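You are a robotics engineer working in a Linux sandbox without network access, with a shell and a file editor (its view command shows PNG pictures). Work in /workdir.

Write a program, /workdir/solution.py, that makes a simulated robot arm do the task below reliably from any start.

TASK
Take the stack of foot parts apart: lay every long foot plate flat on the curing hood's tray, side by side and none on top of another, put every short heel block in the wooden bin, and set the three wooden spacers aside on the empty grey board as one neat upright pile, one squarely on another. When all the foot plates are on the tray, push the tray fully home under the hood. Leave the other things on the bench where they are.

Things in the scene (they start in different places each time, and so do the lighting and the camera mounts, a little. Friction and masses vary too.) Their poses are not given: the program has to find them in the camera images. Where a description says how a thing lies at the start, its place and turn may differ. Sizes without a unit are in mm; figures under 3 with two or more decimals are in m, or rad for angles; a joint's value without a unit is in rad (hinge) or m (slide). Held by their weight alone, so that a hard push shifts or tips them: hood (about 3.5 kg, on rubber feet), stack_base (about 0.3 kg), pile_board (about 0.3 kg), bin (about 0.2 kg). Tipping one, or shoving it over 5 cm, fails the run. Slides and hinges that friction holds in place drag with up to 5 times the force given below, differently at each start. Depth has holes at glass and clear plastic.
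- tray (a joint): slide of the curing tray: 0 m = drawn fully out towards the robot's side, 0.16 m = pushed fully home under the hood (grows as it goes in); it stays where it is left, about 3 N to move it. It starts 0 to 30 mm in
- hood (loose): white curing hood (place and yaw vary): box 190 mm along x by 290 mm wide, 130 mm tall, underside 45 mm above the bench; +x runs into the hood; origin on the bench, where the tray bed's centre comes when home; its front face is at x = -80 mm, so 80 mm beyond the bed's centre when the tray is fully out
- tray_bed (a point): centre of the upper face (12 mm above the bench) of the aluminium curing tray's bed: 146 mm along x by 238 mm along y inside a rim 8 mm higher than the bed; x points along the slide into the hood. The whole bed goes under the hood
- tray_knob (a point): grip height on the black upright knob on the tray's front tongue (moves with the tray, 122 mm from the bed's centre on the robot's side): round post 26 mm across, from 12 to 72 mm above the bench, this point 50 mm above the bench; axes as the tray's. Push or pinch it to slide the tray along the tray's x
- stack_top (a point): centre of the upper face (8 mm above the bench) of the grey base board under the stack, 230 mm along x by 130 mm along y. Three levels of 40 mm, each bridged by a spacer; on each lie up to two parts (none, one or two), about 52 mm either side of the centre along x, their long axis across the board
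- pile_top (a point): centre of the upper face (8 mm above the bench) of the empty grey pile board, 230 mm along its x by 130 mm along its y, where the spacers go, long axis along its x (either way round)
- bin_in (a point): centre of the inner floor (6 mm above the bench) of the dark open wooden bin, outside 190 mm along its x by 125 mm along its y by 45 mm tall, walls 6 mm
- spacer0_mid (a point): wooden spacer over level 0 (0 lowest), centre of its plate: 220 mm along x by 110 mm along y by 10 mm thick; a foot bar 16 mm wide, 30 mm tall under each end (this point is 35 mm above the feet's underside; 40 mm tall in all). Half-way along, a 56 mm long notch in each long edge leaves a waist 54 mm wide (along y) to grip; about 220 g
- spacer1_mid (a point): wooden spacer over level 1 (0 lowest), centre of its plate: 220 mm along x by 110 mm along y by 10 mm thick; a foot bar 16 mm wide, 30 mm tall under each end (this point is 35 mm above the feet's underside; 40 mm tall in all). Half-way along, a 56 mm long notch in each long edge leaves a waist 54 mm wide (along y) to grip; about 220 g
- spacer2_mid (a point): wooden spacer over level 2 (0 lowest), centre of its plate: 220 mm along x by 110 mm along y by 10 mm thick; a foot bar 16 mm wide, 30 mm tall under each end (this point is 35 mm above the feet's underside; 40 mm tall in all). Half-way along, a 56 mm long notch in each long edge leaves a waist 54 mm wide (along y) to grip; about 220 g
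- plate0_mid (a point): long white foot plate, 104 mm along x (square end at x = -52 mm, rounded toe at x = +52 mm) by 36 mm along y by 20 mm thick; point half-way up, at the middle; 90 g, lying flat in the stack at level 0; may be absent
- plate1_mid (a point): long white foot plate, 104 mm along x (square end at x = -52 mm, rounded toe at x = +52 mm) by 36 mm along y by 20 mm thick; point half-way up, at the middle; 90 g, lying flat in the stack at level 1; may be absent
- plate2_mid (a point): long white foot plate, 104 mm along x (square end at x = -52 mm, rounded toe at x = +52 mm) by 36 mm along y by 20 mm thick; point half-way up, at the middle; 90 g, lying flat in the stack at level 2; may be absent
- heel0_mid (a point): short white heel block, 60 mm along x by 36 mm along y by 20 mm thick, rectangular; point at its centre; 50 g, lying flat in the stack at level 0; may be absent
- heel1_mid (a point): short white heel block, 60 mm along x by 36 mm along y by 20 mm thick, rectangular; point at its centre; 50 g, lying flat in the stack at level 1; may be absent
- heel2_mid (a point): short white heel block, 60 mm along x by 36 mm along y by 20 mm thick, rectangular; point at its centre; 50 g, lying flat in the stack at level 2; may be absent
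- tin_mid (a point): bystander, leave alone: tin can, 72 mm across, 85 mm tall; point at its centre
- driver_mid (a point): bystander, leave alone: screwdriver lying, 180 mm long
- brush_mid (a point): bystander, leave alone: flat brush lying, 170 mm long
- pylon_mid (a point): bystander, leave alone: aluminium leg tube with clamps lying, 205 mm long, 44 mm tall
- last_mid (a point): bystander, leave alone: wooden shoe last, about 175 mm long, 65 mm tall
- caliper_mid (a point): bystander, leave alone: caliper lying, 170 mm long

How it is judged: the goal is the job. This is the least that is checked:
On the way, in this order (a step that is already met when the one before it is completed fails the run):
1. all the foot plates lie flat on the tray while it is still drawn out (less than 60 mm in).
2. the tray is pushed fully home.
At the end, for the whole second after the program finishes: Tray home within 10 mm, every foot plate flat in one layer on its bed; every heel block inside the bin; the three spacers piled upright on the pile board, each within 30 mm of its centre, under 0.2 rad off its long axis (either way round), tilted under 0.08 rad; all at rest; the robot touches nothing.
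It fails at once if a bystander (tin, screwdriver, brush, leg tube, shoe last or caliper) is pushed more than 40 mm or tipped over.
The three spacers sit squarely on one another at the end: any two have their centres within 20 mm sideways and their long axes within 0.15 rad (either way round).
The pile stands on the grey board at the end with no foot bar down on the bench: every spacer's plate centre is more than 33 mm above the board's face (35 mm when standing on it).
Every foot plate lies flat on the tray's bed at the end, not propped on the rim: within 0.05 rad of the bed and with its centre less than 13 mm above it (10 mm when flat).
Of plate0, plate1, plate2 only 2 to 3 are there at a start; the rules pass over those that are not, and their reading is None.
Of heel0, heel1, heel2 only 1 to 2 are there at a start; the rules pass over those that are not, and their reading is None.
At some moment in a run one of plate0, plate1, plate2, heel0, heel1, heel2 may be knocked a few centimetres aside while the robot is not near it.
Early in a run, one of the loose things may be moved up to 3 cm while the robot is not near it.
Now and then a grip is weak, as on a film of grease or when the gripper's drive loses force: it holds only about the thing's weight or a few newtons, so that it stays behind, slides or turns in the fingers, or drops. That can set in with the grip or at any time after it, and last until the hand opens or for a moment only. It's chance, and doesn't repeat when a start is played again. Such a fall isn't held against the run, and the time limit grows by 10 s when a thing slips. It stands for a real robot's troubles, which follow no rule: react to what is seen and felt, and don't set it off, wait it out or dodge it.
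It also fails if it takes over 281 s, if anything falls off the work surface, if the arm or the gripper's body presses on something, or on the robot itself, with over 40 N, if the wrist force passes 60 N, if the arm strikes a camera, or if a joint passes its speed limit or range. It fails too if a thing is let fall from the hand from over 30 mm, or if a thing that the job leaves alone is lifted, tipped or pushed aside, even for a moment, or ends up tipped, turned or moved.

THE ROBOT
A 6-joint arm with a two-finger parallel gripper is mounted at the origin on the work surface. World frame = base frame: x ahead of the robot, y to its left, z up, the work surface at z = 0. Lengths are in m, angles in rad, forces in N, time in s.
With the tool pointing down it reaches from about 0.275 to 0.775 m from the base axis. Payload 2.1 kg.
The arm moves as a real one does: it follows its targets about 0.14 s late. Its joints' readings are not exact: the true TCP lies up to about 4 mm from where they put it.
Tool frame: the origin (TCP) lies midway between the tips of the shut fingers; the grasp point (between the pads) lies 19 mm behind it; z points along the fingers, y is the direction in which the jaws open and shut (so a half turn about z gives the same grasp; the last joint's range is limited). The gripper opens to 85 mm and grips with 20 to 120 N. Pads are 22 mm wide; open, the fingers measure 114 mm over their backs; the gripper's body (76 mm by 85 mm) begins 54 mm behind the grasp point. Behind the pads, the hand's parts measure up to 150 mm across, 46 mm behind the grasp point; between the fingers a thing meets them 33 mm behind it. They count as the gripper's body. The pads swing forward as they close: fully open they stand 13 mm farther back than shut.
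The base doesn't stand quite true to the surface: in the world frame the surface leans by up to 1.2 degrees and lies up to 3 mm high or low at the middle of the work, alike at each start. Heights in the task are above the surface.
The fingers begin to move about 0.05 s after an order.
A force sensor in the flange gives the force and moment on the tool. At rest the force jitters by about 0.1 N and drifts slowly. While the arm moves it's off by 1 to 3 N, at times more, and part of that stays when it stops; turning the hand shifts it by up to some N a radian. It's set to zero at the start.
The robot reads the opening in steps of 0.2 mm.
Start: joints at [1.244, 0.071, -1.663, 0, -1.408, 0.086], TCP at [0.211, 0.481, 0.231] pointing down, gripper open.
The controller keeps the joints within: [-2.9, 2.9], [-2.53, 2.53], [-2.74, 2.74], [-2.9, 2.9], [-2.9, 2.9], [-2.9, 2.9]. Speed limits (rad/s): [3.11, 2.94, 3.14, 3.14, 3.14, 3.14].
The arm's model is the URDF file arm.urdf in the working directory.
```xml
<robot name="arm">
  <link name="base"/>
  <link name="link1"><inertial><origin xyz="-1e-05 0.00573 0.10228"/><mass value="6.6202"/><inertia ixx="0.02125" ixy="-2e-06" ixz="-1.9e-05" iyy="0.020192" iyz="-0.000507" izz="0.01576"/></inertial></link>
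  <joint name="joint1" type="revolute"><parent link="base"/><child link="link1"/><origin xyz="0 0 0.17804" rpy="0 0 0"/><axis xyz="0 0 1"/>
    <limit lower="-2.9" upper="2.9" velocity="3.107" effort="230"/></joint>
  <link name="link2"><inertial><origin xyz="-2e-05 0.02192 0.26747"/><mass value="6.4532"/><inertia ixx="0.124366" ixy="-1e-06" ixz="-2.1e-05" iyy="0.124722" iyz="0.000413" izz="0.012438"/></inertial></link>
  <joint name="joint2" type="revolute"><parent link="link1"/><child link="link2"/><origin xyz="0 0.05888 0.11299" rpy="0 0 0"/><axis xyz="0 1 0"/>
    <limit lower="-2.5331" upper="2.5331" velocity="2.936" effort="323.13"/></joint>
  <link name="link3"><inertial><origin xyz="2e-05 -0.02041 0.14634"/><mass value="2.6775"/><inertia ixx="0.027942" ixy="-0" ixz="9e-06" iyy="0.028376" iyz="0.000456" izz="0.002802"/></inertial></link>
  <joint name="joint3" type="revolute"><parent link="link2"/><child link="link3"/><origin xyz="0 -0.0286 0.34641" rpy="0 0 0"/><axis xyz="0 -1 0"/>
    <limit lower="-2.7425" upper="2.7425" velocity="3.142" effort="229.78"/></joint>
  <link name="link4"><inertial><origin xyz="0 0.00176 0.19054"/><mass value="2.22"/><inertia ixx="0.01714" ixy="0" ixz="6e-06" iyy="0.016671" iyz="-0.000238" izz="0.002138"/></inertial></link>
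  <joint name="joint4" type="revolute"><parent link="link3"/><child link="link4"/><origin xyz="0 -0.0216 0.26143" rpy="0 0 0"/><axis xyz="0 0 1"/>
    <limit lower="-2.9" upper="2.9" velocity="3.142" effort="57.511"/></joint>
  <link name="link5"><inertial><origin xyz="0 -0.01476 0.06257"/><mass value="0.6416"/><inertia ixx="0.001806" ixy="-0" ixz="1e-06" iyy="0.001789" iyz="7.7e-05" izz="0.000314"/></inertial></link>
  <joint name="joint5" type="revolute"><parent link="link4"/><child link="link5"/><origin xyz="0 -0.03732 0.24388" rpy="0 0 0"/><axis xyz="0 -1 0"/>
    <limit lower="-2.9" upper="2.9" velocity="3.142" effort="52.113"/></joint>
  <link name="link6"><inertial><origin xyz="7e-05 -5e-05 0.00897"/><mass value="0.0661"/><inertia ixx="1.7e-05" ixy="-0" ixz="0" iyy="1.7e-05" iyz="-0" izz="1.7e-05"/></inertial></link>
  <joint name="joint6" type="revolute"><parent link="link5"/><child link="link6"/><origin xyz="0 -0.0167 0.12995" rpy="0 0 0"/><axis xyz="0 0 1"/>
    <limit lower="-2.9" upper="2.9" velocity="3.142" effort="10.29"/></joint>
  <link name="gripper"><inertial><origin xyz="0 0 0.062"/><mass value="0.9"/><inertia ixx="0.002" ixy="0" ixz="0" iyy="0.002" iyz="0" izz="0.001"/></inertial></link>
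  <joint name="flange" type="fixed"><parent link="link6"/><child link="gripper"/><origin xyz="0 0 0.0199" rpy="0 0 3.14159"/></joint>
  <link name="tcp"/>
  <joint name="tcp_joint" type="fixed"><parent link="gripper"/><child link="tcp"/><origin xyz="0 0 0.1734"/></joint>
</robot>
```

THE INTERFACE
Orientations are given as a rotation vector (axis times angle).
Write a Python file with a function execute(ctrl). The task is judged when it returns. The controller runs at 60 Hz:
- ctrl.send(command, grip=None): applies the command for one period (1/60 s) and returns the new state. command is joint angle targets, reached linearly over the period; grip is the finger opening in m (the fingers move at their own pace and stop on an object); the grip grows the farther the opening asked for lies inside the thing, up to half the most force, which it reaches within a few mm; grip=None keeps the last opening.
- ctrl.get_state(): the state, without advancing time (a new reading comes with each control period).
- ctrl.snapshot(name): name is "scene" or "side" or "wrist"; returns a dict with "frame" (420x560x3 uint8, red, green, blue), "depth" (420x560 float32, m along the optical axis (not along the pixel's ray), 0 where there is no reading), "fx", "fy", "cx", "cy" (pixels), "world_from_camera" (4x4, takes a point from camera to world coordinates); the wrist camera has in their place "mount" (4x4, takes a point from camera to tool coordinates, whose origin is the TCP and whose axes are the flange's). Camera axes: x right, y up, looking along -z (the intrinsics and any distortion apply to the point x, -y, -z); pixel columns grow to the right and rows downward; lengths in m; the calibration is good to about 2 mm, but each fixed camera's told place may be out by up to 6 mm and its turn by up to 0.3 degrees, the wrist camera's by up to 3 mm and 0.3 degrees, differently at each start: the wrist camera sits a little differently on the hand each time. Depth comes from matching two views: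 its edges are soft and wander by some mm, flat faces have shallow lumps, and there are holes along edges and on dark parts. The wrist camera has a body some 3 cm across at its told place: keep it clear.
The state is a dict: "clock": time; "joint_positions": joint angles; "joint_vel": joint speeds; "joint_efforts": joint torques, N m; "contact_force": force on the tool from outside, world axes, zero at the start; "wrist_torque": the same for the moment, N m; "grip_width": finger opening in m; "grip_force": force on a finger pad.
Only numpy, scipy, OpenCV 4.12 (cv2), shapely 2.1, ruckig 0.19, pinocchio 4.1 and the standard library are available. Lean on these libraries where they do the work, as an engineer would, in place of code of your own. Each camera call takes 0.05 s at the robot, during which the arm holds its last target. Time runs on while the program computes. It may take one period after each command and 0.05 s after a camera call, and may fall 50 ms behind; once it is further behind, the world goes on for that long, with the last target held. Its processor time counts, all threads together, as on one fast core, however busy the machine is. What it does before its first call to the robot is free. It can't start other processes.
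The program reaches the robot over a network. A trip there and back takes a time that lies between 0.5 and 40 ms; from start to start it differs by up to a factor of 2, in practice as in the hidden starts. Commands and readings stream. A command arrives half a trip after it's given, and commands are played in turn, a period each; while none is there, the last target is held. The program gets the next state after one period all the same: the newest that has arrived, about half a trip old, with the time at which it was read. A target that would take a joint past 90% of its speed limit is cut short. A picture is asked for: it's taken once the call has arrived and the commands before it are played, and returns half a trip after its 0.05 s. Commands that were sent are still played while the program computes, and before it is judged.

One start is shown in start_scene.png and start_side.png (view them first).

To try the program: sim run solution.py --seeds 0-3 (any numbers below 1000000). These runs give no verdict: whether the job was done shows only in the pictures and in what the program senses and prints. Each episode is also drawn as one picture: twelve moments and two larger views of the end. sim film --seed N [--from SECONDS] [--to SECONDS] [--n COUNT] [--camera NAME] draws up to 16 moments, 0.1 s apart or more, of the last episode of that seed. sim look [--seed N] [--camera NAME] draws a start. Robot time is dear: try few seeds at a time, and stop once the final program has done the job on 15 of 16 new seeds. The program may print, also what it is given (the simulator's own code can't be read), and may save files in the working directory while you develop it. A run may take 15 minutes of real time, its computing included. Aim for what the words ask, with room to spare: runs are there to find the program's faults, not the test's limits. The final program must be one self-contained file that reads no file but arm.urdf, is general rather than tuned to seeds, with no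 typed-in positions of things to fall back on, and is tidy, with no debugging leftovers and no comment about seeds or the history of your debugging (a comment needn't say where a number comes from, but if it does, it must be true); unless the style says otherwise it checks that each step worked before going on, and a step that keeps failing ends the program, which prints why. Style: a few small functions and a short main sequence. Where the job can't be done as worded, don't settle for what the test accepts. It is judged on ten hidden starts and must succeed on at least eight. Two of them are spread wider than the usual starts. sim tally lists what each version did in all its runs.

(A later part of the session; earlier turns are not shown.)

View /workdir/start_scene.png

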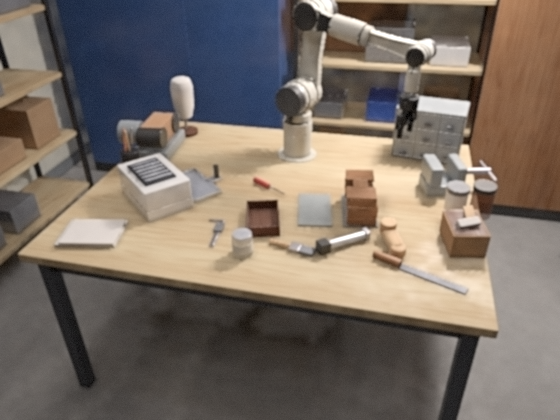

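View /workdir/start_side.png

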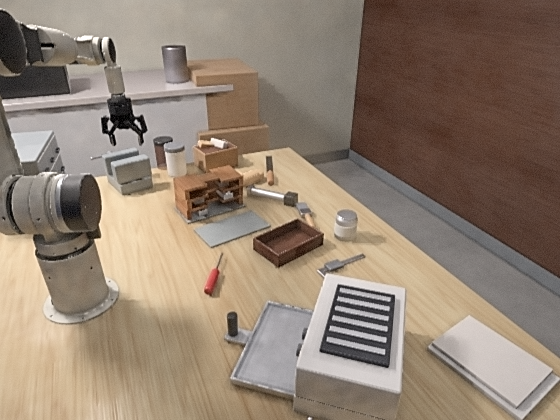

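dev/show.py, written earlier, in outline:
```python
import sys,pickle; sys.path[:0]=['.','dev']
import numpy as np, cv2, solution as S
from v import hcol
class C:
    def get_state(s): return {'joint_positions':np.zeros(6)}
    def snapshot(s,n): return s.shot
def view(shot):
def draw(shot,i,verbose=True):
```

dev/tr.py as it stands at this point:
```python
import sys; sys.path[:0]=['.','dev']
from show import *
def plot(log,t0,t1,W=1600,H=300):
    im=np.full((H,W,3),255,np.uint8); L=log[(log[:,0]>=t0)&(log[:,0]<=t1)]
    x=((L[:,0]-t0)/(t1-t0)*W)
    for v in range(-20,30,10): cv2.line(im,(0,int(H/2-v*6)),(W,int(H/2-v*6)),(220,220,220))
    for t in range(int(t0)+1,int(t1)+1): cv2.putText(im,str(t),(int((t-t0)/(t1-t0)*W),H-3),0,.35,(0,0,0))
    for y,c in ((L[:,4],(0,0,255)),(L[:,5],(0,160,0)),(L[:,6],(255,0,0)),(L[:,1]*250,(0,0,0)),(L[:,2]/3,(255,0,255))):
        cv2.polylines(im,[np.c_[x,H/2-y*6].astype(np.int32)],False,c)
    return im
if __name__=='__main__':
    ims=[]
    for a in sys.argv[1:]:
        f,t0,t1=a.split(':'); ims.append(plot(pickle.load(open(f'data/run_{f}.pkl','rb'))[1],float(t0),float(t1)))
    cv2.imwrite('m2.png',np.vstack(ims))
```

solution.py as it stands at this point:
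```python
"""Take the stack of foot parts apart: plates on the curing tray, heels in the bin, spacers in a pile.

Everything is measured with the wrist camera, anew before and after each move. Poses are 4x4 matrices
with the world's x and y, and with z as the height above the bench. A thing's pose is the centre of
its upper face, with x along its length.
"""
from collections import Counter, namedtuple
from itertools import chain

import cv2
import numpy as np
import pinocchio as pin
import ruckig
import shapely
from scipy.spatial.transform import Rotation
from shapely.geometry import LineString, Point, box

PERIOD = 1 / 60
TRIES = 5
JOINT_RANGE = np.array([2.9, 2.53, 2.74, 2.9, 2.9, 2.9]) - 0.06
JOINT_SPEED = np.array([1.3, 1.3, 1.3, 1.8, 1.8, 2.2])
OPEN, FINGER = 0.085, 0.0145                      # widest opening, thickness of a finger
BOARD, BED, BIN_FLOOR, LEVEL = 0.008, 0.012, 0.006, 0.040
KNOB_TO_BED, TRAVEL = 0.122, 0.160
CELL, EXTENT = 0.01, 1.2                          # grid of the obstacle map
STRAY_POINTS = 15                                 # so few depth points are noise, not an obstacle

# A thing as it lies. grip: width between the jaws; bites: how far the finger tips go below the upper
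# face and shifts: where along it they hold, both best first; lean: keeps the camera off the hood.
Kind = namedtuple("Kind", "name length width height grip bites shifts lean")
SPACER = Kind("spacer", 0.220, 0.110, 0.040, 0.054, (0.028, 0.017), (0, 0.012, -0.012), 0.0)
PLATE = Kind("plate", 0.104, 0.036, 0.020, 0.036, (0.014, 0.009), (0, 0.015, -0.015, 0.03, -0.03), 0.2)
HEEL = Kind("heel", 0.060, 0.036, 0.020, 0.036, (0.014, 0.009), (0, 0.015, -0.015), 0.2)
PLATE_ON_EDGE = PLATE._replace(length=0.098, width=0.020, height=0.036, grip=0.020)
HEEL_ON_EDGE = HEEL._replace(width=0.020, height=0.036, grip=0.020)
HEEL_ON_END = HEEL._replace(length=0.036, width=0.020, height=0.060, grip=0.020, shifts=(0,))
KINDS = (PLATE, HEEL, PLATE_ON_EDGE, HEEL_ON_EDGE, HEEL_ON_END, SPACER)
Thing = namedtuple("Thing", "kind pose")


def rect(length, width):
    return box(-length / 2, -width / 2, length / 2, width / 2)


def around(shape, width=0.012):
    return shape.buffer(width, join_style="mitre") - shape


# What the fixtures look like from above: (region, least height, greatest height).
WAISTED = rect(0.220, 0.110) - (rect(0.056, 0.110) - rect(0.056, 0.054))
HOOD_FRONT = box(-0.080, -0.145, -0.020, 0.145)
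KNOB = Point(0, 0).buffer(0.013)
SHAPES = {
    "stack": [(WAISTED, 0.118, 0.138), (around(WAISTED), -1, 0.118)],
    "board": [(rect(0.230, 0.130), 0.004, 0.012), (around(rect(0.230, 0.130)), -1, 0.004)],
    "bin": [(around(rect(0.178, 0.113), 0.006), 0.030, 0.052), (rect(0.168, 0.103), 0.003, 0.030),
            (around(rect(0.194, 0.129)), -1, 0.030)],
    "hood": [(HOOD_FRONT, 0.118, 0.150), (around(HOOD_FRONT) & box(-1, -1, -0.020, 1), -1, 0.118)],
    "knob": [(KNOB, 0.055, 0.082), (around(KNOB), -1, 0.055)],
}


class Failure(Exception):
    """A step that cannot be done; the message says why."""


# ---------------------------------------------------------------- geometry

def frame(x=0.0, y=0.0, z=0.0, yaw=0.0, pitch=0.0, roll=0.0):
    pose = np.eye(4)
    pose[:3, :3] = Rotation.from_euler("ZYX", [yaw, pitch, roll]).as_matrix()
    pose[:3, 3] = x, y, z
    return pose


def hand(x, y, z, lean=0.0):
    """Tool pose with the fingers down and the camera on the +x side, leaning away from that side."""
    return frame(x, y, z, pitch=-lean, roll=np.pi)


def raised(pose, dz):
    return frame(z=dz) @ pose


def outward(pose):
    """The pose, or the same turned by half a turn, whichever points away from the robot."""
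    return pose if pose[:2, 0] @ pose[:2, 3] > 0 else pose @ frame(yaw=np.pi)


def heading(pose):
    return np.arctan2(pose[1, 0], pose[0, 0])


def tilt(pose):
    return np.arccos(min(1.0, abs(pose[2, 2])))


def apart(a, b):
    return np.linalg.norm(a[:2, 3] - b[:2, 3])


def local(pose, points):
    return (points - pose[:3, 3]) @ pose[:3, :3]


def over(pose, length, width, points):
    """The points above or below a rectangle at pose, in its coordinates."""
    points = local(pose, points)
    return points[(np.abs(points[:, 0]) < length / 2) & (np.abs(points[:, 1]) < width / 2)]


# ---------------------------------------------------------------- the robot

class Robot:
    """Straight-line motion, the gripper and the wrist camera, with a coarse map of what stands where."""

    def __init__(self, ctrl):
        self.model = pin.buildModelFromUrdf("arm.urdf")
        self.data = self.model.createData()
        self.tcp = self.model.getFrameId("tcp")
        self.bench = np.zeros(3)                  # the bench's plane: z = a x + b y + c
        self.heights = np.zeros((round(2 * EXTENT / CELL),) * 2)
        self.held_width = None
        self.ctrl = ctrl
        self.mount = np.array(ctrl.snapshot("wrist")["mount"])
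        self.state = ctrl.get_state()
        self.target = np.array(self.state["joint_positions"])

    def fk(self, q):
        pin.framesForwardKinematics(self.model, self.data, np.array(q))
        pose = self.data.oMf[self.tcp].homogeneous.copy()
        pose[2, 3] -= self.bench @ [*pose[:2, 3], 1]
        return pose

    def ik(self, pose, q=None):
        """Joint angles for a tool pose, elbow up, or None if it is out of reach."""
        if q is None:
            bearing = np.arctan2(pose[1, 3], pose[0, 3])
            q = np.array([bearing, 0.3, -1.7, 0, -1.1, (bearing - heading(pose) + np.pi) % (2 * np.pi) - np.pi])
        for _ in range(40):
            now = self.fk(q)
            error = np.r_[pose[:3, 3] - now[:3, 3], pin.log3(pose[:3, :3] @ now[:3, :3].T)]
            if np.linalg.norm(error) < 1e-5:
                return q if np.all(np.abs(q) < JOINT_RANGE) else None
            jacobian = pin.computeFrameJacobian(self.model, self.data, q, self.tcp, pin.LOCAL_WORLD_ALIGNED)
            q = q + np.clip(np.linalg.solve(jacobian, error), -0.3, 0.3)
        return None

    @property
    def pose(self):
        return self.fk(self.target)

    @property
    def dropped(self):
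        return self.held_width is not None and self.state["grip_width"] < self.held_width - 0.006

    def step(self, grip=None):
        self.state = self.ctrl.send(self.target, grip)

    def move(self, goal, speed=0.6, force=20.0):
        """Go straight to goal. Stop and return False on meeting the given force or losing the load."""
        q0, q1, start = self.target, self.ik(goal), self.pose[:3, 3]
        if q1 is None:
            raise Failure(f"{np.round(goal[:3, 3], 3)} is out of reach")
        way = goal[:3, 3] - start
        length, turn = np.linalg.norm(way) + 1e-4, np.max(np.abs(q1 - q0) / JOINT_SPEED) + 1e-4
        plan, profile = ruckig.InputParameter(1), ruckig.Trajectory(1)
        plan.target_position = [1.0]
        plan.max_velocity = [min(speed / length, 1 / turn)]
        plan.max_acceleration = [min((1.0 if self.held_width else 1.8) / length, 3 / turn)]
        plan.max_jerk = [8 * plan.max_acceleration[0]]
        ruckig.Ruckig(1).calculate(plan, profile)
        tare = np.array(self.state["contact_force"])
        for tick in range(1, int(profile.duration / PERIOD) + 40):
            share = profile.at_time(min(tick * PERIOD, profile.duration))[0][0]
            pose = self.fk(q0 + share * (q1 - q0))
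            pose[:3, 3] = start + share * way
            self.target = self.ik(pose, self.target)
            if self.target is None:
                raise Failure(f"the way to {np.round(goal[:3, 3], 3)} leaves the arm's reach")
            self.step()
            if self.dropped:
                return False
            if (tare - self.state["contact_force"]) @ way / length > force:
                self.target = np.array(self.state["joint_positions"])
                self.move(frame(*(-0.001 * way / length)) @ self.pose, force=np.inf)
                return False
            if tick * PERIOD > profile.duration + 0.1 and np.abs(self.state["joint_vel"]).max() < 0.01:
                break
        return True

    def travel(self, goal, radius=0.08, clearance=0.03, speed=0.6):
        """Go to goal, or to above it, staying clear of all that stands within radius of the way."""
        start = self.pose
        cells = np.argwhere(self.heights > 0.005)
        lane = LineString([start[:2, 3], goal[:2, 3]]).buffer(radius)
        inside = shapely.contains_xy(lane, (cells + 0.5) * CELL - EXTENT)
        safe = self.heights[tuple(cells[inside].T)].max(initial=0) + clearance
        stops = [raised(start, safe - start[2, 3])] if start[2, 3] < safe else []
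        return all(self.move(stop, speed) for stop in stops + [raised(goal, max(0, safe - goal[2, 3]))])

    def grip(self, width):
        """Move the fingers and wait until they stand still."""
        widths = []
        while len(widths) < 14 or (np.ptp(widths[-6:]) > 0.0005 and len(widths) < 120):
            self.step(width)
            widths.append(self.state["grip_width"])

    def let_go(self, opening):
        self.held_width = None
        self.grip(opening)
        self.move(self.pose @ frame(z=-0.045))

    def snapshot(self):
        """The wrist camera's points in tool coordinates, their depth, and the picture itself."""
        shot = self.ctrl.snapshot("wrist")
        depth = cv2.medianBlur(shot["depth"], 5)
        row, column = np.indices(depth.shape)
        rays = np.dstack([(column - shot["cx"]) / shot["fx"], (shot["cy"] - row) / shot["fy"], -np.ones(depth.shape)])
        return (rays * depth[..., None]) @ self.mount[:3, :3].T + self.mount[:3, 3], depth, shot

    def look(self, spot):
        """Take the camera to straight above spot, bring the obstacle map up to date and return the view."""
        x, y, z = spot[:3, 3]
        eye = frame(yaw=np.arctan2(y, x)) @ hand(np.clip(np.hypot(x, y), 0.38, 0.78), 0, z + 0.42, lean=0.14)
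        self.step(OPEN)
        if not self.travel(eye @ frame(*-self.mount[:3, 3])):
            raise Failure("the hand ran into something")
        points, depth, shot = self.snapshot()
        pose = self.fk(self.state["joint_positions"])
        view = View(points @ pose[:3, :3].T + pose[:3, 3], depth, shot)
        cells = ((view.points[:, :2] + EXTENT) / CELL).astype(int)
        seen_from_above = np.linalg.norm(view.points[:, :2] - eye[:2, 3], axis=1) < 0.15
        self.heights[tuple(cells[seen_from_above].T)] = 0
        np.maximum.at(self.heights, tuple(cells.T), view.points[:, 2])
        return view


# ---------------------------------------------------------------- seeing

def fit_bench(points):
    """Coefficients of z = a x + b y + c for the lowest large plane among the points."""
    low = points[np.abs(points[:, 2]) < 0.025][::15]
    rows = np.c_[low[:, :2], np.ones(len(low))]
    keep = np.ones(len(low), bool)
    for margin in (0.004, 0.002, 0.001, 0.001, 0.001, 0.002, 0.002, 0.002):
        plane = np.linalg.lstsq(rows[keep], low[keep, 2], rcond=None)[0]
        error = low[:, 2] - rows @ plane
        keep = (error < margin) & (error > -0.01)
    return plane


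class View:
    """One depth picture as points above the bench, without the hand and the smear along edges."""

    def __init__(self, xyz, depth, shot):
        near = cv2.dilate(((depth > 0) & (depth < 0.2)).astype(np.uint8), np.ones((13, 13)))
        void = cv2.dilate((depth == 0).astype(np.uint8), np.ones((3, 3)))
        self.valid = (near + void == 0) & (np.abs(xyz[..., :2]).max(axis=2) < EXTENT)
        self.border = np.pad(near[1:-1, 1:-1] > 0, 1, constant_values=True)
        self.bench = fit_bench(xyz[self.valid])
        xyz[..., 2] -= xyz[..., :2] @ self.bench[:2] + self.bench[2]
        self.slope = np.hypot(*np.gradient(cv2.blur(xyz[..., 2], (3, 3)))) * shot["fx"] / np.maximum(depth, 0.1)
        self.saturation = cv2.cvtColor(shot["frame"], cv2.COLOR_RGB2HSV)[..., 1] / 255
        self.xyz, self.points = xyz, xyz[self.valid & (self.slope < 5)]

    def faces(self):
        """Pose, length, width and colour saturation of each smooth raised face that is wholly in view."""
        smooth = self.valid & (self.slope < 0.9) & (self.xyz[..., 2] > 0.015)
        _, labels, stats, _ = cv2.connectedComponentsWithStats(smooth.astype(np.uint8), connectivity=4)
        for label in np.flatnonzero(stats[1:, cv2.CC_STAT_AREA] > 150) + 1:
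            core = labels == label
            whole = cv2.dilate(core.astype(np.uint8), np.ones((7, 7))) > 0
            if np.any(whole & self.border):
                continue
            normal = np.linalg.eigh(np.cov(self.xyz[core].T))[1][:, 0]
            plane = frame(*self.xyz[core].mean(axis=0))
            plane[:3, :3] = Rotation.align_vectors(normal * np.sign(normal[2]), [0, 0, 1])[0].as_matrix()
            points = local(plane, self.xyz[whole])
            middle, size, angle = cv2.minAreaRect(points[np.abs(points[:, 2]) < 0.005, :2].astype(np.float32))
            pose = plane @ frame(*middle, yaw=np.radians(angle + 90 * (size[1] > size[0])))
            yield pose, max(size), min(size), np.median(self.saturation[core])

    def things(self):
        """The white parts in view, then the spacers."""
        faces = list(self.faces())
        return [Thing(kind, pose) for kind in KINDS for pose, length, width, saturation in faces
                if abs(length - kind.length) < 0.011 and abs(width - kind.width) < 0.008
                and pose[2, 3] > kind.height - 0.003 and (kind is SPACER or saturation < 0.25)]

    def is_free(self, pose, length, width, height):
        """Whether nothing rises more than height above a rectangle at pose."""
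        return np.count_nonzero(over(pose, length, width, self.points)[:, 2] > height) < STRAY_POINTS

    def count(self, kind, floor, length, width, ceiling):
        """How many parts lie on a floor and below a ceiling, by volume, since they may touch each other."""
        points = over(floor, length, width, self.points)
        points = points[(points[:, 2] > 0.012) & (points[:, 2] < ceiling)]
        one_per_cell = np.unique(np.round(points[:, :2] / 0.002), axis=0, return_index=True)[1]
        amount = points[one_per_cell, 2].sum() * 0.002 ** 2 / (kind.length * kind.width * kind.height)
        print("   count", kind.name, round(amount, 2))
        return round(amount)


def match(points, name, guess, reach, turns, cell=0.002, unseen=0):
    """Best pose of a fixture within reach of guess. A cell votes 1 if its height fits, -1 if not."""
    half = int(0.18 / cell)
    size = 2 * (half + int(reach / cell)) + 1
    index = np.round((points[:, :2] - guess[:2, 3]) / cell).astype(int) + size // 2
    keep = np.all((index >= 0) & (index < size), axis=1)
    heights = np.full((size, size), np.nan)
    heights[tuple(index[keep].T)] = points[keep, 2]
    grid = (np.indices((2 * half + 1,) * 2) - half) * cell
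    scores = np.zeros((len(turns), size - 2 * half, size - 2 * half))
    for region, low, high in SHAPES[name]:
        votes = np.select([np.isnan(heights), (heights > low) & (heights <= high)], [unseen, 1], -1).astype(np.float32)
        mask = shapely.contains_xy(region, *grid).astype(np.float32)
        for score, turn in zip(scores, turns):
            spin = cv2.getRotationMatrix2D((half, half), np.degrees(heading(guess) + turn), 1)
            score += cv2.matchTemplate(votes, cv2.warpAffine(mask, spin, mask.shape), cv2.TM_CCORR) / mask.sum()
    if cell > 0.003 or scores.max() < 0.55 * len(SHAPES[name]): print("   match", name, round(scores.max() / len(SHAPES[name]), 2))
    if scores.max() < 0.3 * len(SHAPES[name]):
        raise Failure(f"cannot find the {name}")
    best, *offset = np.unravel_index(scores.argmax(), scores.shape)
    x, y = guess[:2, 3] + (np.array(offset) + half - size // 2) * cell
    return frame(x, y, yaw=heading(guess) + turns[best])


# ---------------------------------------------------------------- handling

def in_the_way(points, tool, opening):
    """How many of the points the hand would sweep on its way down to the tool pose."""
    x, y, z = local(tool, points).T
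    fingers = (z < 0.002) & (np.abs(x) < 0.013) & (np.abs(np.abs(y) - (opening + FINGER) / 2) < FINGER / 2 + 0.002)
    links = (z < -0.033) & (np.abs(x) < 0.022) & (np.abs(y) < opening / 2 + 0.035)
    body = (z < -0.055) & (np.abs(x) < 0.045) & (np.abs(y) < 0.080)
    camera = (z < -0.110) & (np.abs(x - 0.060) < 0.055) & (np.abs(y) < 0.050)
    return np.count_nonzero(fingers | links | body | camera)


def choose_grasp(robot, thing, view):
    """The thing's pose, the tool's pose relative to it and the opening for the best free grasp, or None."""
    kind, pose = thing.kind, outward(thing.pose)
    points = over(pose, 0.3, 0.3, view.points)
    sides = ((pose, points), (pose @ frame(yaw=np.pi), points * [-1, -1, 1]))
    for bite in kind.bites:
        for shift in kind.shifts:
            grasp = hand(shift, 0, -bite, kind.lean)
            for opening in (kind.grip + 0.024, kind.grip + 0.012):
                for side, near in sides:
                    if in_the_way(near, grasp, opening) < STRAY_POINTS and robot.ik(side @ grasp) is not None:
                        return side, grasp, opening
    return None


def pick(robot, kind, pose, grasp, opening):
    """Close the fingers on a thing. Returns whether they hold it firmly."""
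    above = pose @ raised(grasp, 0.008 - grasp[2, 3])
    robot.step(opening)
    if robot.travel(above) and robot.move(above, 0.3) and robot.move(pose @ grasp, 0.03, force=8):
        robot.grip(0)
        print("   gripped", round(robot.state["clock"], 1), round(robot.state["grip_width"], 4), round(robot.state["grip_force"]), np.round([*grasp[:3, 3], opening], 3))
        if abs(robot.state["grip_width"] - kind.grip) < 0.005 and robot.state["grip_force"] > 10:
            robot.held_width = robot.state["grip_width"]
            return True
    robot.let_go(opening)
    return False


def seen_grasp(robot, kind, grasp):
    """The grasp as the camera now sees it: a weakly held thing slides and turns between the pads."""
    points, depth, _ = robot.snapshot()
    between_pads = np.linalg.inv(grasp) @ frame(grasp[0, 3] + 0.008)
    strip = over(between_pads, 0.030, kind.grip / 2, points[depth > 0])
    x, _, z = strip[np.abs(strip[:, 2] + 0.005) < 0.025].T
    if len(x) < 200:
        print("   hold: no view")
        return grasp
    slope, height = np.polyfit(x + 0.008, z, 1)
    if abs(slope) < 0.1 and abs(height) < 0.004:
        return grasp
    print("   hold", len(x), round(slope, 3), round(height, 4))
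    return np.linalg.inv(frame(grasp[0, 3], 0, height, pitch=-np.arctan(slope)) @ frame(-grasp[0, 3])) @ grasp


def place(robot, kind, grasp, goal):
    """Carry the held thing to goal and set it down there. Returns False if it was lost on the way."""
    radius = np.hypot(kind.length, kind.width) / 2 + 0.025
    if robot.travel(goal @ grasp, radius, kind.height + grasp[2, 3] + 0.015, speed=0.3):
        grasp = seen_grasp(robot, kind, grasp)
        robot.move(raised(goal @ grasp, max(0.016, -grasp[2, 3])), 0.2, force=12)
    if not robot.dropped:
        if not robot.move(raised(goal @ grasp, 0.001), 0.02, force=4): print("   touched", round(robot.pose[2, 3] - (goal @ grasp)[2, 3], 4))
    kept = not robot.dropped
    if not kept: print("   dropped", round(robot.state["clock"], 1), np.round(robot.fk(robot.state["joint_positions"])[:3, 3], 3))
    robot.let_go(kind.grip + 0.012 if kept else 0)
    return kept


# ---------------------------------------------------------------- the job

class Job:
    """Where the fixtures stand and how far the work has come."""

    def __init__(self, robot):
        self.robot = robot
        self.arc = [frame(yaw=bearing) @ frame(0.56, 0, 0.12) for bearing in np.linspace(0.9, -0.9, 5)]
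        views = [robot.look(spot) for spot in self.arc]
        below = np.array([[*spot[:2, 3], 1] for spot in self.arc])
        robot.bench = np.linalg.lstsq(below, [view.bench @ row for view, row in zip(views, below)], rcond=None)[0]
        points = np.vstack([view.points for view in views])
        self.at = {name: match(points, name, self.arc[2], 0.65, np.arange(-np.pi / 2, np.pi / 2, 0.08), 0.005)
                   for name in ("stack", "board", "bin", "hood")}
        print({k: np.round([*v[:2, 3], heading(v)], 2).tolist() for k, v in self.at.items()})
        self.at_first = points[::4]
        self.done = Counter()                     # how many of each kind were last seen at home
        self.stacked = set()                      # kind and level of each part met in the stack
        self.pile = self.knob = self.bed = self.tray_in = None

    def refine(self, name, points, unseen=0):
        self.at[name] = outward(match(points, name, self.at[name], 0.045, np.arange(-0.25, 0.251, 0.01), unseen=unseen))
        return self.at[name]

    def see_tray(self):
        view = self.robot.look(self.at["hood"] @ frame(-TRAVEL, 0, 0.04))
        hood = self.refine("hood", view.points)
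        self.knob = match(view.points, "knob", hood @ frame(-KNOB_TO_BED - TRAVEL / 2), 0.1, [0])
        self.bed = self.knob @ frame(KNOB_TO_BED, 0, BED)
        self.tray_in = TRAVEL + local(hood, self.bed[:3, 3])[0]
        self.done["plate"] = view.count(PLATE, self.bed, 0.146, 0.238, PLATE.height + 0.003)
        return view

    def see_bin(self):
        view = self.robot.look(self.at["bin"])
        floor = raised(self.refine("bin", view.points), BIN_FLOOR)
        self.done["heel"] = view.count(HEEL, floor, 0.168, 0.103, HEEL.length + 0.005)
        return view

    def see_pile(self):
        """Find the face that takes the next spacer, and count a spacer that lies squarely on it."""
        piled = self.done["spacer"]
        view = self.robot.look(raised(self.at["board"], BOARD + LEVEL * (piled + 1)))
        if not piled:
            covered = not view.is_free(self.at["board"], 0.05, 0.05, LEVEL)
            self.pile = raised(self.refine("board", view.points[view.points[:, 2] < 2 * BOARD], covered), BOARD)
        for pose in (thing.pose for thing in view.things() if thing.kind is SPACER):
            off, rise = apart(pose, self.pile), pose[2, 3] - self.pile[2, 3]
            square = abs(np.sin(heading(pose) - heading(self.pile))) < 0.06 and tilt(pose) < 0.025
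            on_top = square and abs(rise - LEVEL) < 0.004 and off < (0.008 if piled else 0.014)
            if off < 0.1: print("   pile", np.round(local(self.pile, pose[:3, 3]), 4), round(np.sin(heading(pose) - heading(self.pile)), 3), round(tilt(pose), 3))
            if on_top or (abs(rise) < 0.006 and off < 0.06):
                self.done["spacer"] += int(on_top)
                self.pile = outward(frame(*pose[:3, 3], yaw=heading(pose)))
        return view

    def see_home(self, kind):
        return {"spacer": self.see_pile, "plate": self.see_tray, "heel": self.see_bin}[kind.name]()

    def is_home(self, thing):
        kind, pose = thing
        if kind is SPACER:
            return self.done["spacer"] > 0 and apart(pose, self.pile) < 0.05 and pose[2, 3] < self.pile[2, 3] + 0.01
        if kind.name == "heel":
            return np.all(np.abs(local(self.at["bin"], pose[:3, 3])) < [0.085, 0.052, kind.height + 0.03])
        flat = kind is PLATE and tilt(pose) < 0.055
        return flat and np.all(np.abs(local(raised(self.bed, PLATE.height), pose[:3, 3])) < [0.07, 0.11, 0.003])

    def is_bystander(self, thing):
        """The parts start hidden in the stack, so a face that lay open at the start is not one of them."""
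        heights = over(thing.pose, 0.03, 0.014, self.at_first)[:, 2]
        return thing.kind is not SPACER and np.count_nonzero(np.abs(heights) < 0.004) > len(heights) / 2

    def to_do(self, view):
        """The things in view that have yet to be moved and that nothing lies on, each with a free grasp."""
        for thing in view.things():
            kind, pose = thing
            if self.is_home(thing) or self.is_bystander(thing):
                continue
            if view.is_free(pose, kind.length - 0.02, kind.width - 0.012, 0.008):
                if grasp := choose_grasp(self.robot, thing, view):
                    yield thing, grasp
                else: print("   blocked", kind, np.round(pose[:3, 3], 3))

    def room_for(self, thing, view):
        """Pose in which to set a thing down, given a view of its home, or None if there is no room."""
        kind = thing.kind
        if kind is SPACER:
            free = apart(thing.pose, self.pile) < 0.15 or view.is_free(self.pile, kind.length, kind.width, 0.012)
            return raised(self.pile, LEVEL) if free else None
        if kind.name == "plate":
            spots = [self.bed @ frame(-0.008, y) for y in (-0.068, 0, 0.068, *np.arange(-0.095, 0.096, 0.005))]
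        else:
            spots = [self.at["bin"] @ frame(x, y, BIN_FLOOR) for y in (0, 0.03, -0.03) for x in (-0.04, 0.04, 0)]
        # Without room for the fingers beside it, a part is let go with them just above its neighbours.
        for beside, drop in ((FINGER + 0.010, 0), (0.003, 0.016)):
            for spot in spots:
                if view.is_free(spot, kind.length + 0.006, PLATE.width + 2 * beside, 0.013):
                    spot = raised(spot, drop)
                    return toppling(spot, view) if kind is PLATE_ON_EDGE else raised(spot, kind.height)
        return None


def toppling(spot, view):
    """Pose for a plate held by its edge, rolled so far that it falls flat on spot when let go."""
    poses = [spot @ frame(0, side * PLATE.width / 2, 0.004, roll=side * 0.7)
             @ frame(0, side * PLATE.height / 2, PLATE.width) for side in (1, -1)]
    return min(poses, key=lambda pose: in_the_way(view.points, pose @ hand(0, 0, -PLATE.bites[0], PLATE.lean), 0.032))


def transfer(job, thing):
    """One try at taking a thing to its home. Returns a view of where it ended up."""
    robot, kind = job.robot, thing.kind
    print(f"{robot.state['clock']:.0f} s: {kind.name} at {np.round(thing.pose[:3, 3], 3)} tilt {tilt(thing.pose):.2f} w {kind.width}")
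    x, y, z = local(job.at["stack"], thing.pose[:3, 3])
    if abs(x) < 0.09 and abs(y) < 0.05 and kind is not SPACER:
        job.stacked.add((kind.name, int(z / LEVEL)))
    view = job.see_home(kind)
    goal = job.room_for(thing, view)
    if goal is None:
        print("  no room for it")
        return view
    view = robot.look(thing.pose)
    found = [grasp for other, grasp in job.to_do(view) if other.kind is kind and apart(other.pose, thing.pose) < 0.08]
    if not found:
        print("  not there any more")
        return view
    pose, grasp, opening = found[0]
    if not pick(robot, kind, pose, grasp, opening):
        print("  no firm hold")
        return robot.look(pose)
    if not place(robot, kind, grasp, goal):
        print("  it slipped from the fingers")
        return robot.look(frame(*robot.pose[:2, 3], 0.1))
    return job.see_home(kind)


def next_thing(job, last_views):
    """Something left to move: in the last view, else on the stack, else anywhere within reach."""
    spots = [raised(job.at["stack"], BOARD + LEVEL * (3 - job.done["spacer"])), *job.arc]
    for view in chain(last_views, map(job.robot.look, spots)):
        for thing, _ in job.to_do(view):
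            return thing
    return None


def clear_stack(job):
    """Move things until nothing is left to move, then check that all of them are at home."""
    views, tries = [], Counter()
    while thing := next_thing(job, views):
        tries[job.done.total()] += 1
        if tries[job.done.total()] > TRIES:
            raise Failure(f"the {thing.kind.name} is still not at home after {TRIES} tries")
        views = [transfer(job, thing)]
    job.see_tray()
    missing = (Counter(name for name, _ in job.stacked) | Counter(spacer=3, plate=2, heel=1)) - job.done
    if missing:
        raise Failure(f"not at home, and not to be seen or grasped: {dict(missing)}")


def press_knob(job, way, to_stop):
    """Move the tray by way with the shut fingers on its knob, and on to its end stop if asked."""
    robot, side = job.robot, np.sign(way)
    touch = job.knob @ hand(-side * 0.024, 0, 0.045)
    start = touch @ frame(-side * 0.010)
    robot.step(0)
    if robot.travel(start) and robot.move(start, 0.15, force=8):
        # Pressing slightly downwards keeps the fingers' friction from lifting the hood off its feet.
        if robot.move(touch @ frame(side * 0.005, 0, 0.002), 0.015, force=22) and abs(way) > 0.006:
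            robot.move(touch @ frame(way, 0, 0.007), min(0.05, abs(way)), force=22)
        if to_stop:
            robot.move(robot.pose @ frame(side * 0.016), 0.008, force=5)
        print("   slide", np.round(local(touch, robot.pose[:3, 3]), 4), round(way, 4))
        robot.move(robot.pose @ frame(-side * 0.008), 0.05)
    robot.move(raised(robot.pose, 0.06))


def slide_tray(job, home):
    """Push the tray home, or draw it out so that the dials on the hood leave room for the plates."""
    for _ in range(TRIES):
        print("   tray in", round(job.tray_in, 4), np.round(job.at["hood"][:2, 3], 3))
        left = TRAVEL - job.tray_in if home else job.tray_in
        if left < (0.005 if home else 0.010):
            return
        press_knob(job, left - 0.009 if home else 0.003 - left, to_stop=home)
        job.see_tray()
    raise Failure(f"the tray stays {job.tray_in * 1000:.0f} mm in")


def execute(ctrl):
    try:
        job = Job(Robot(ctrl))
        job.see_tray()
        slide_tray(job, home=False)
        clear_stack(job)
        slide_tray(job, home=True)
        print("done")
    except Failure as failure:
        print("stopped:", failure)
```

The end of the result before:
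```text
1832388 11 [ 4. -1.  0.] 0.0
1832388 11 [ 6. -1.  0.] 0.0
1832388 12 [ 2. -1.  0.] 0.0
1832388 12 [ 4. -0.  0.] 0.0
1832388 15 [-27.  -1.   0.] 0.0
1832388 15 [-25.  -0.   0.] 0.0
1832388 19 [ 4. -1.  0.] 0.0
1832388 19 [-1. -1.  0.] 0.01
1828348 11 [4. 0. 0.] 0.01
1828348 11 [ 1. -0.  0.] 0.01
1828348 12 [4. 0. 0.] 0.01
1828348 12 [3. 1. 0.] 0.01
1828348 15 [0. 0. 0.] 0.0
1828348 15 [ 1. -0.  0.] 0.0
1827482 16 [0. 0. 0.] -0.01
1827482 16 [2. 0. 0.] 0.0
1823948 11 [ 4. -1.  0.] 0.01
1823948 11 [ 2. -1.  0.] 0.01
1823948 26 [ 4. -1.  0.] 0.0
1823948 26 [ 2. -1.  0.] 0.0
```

```bash
cd /workdir; sed -i 's/(around(rect(0.230, 0.130)), -1, 0.004)/(around(rect(0.230, 0.130), 0.03), -1, 0.004)/' solution.py; python3 - <<'E'
import sys; sys.path[:0]=['.','dev']
from show import *
for f,g,e,idx in (('1832388',(.615,.265,.27),8,(11,12,15,16,19)),('1828348',(.435,.36,.43),8,(11,12,15)),('1827482',(.5,.285,.27),9,(16,)),('1823948',(.46,-.07,.19),8,(11,26))):
    shots,log=load(f'data/run_{f}.pkl'); tn=np.arange(-.25,.251,.01)
    b=S.match(view(shots[e])[0].points,'board',S.frame(g[0],g[1],0,g[2]),.045,tn); print(np.round(b[:2,3],3))
    for i in idx:
        v=view(shots[i])[0]
        for sh in ((0,0),(.02,.02)):
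            m=S.match(v.points[v.points[:,2]<.016],'board',b@S.frame(*sh),.045,tn,unseen=1)
            print(f,i,np.round(S.local(b,m[:3,3])*1e3),round(S.heading(m)-S.heading(b),3))
E
```

```text
[0.611 0.265]
1832388 11 [ 2. -1.  0.] 0.0
1832388 11 [-3. -1.  0.] 0.0
1832388 12 [0. 0. 0.] 0.0
1832388 12 [ 4. -0.  0.] 0.01
1832388 15 [ 2. -1.  0.] 0.0
1832388 15 [2. 0. 0.] 0.0
1832388 16 [ 2. -1.  0.] 0.0
1832388 16 [2. 0. 0.] 0.0
1832388 19 [ 2. -1.  0.] 0.0
1832388 19 [-3. -1.  0.] 0.01
[0.435 0.36 ]
1828348 11 [0. 0. 0.] 0.0
1828348 11 [ 1. -0.  0.] 0.0
1828348 12 [4. 0. 0.] 0.01
1828348 12 [-1.  1.  0.] 0.01
1828348 15 [0. 0. 0.] 0.0
1828348 15 [ 1. -0.  0.] 0.0
[0.5   0.283]
1827482 16 [0. 0. 0.] 0.0
1827482 16 [2. 0. 0.] 0.0
[ 0.458 -0.066]
1823948 11 [ 6. -1.  0.] 0.01
1823948 11 [ 2. -1.  0.] 0.01
1823948 26 [ 6. -1.  0.] 0.0
1823948 26 [ 4. -1.  0.] 0.0
```

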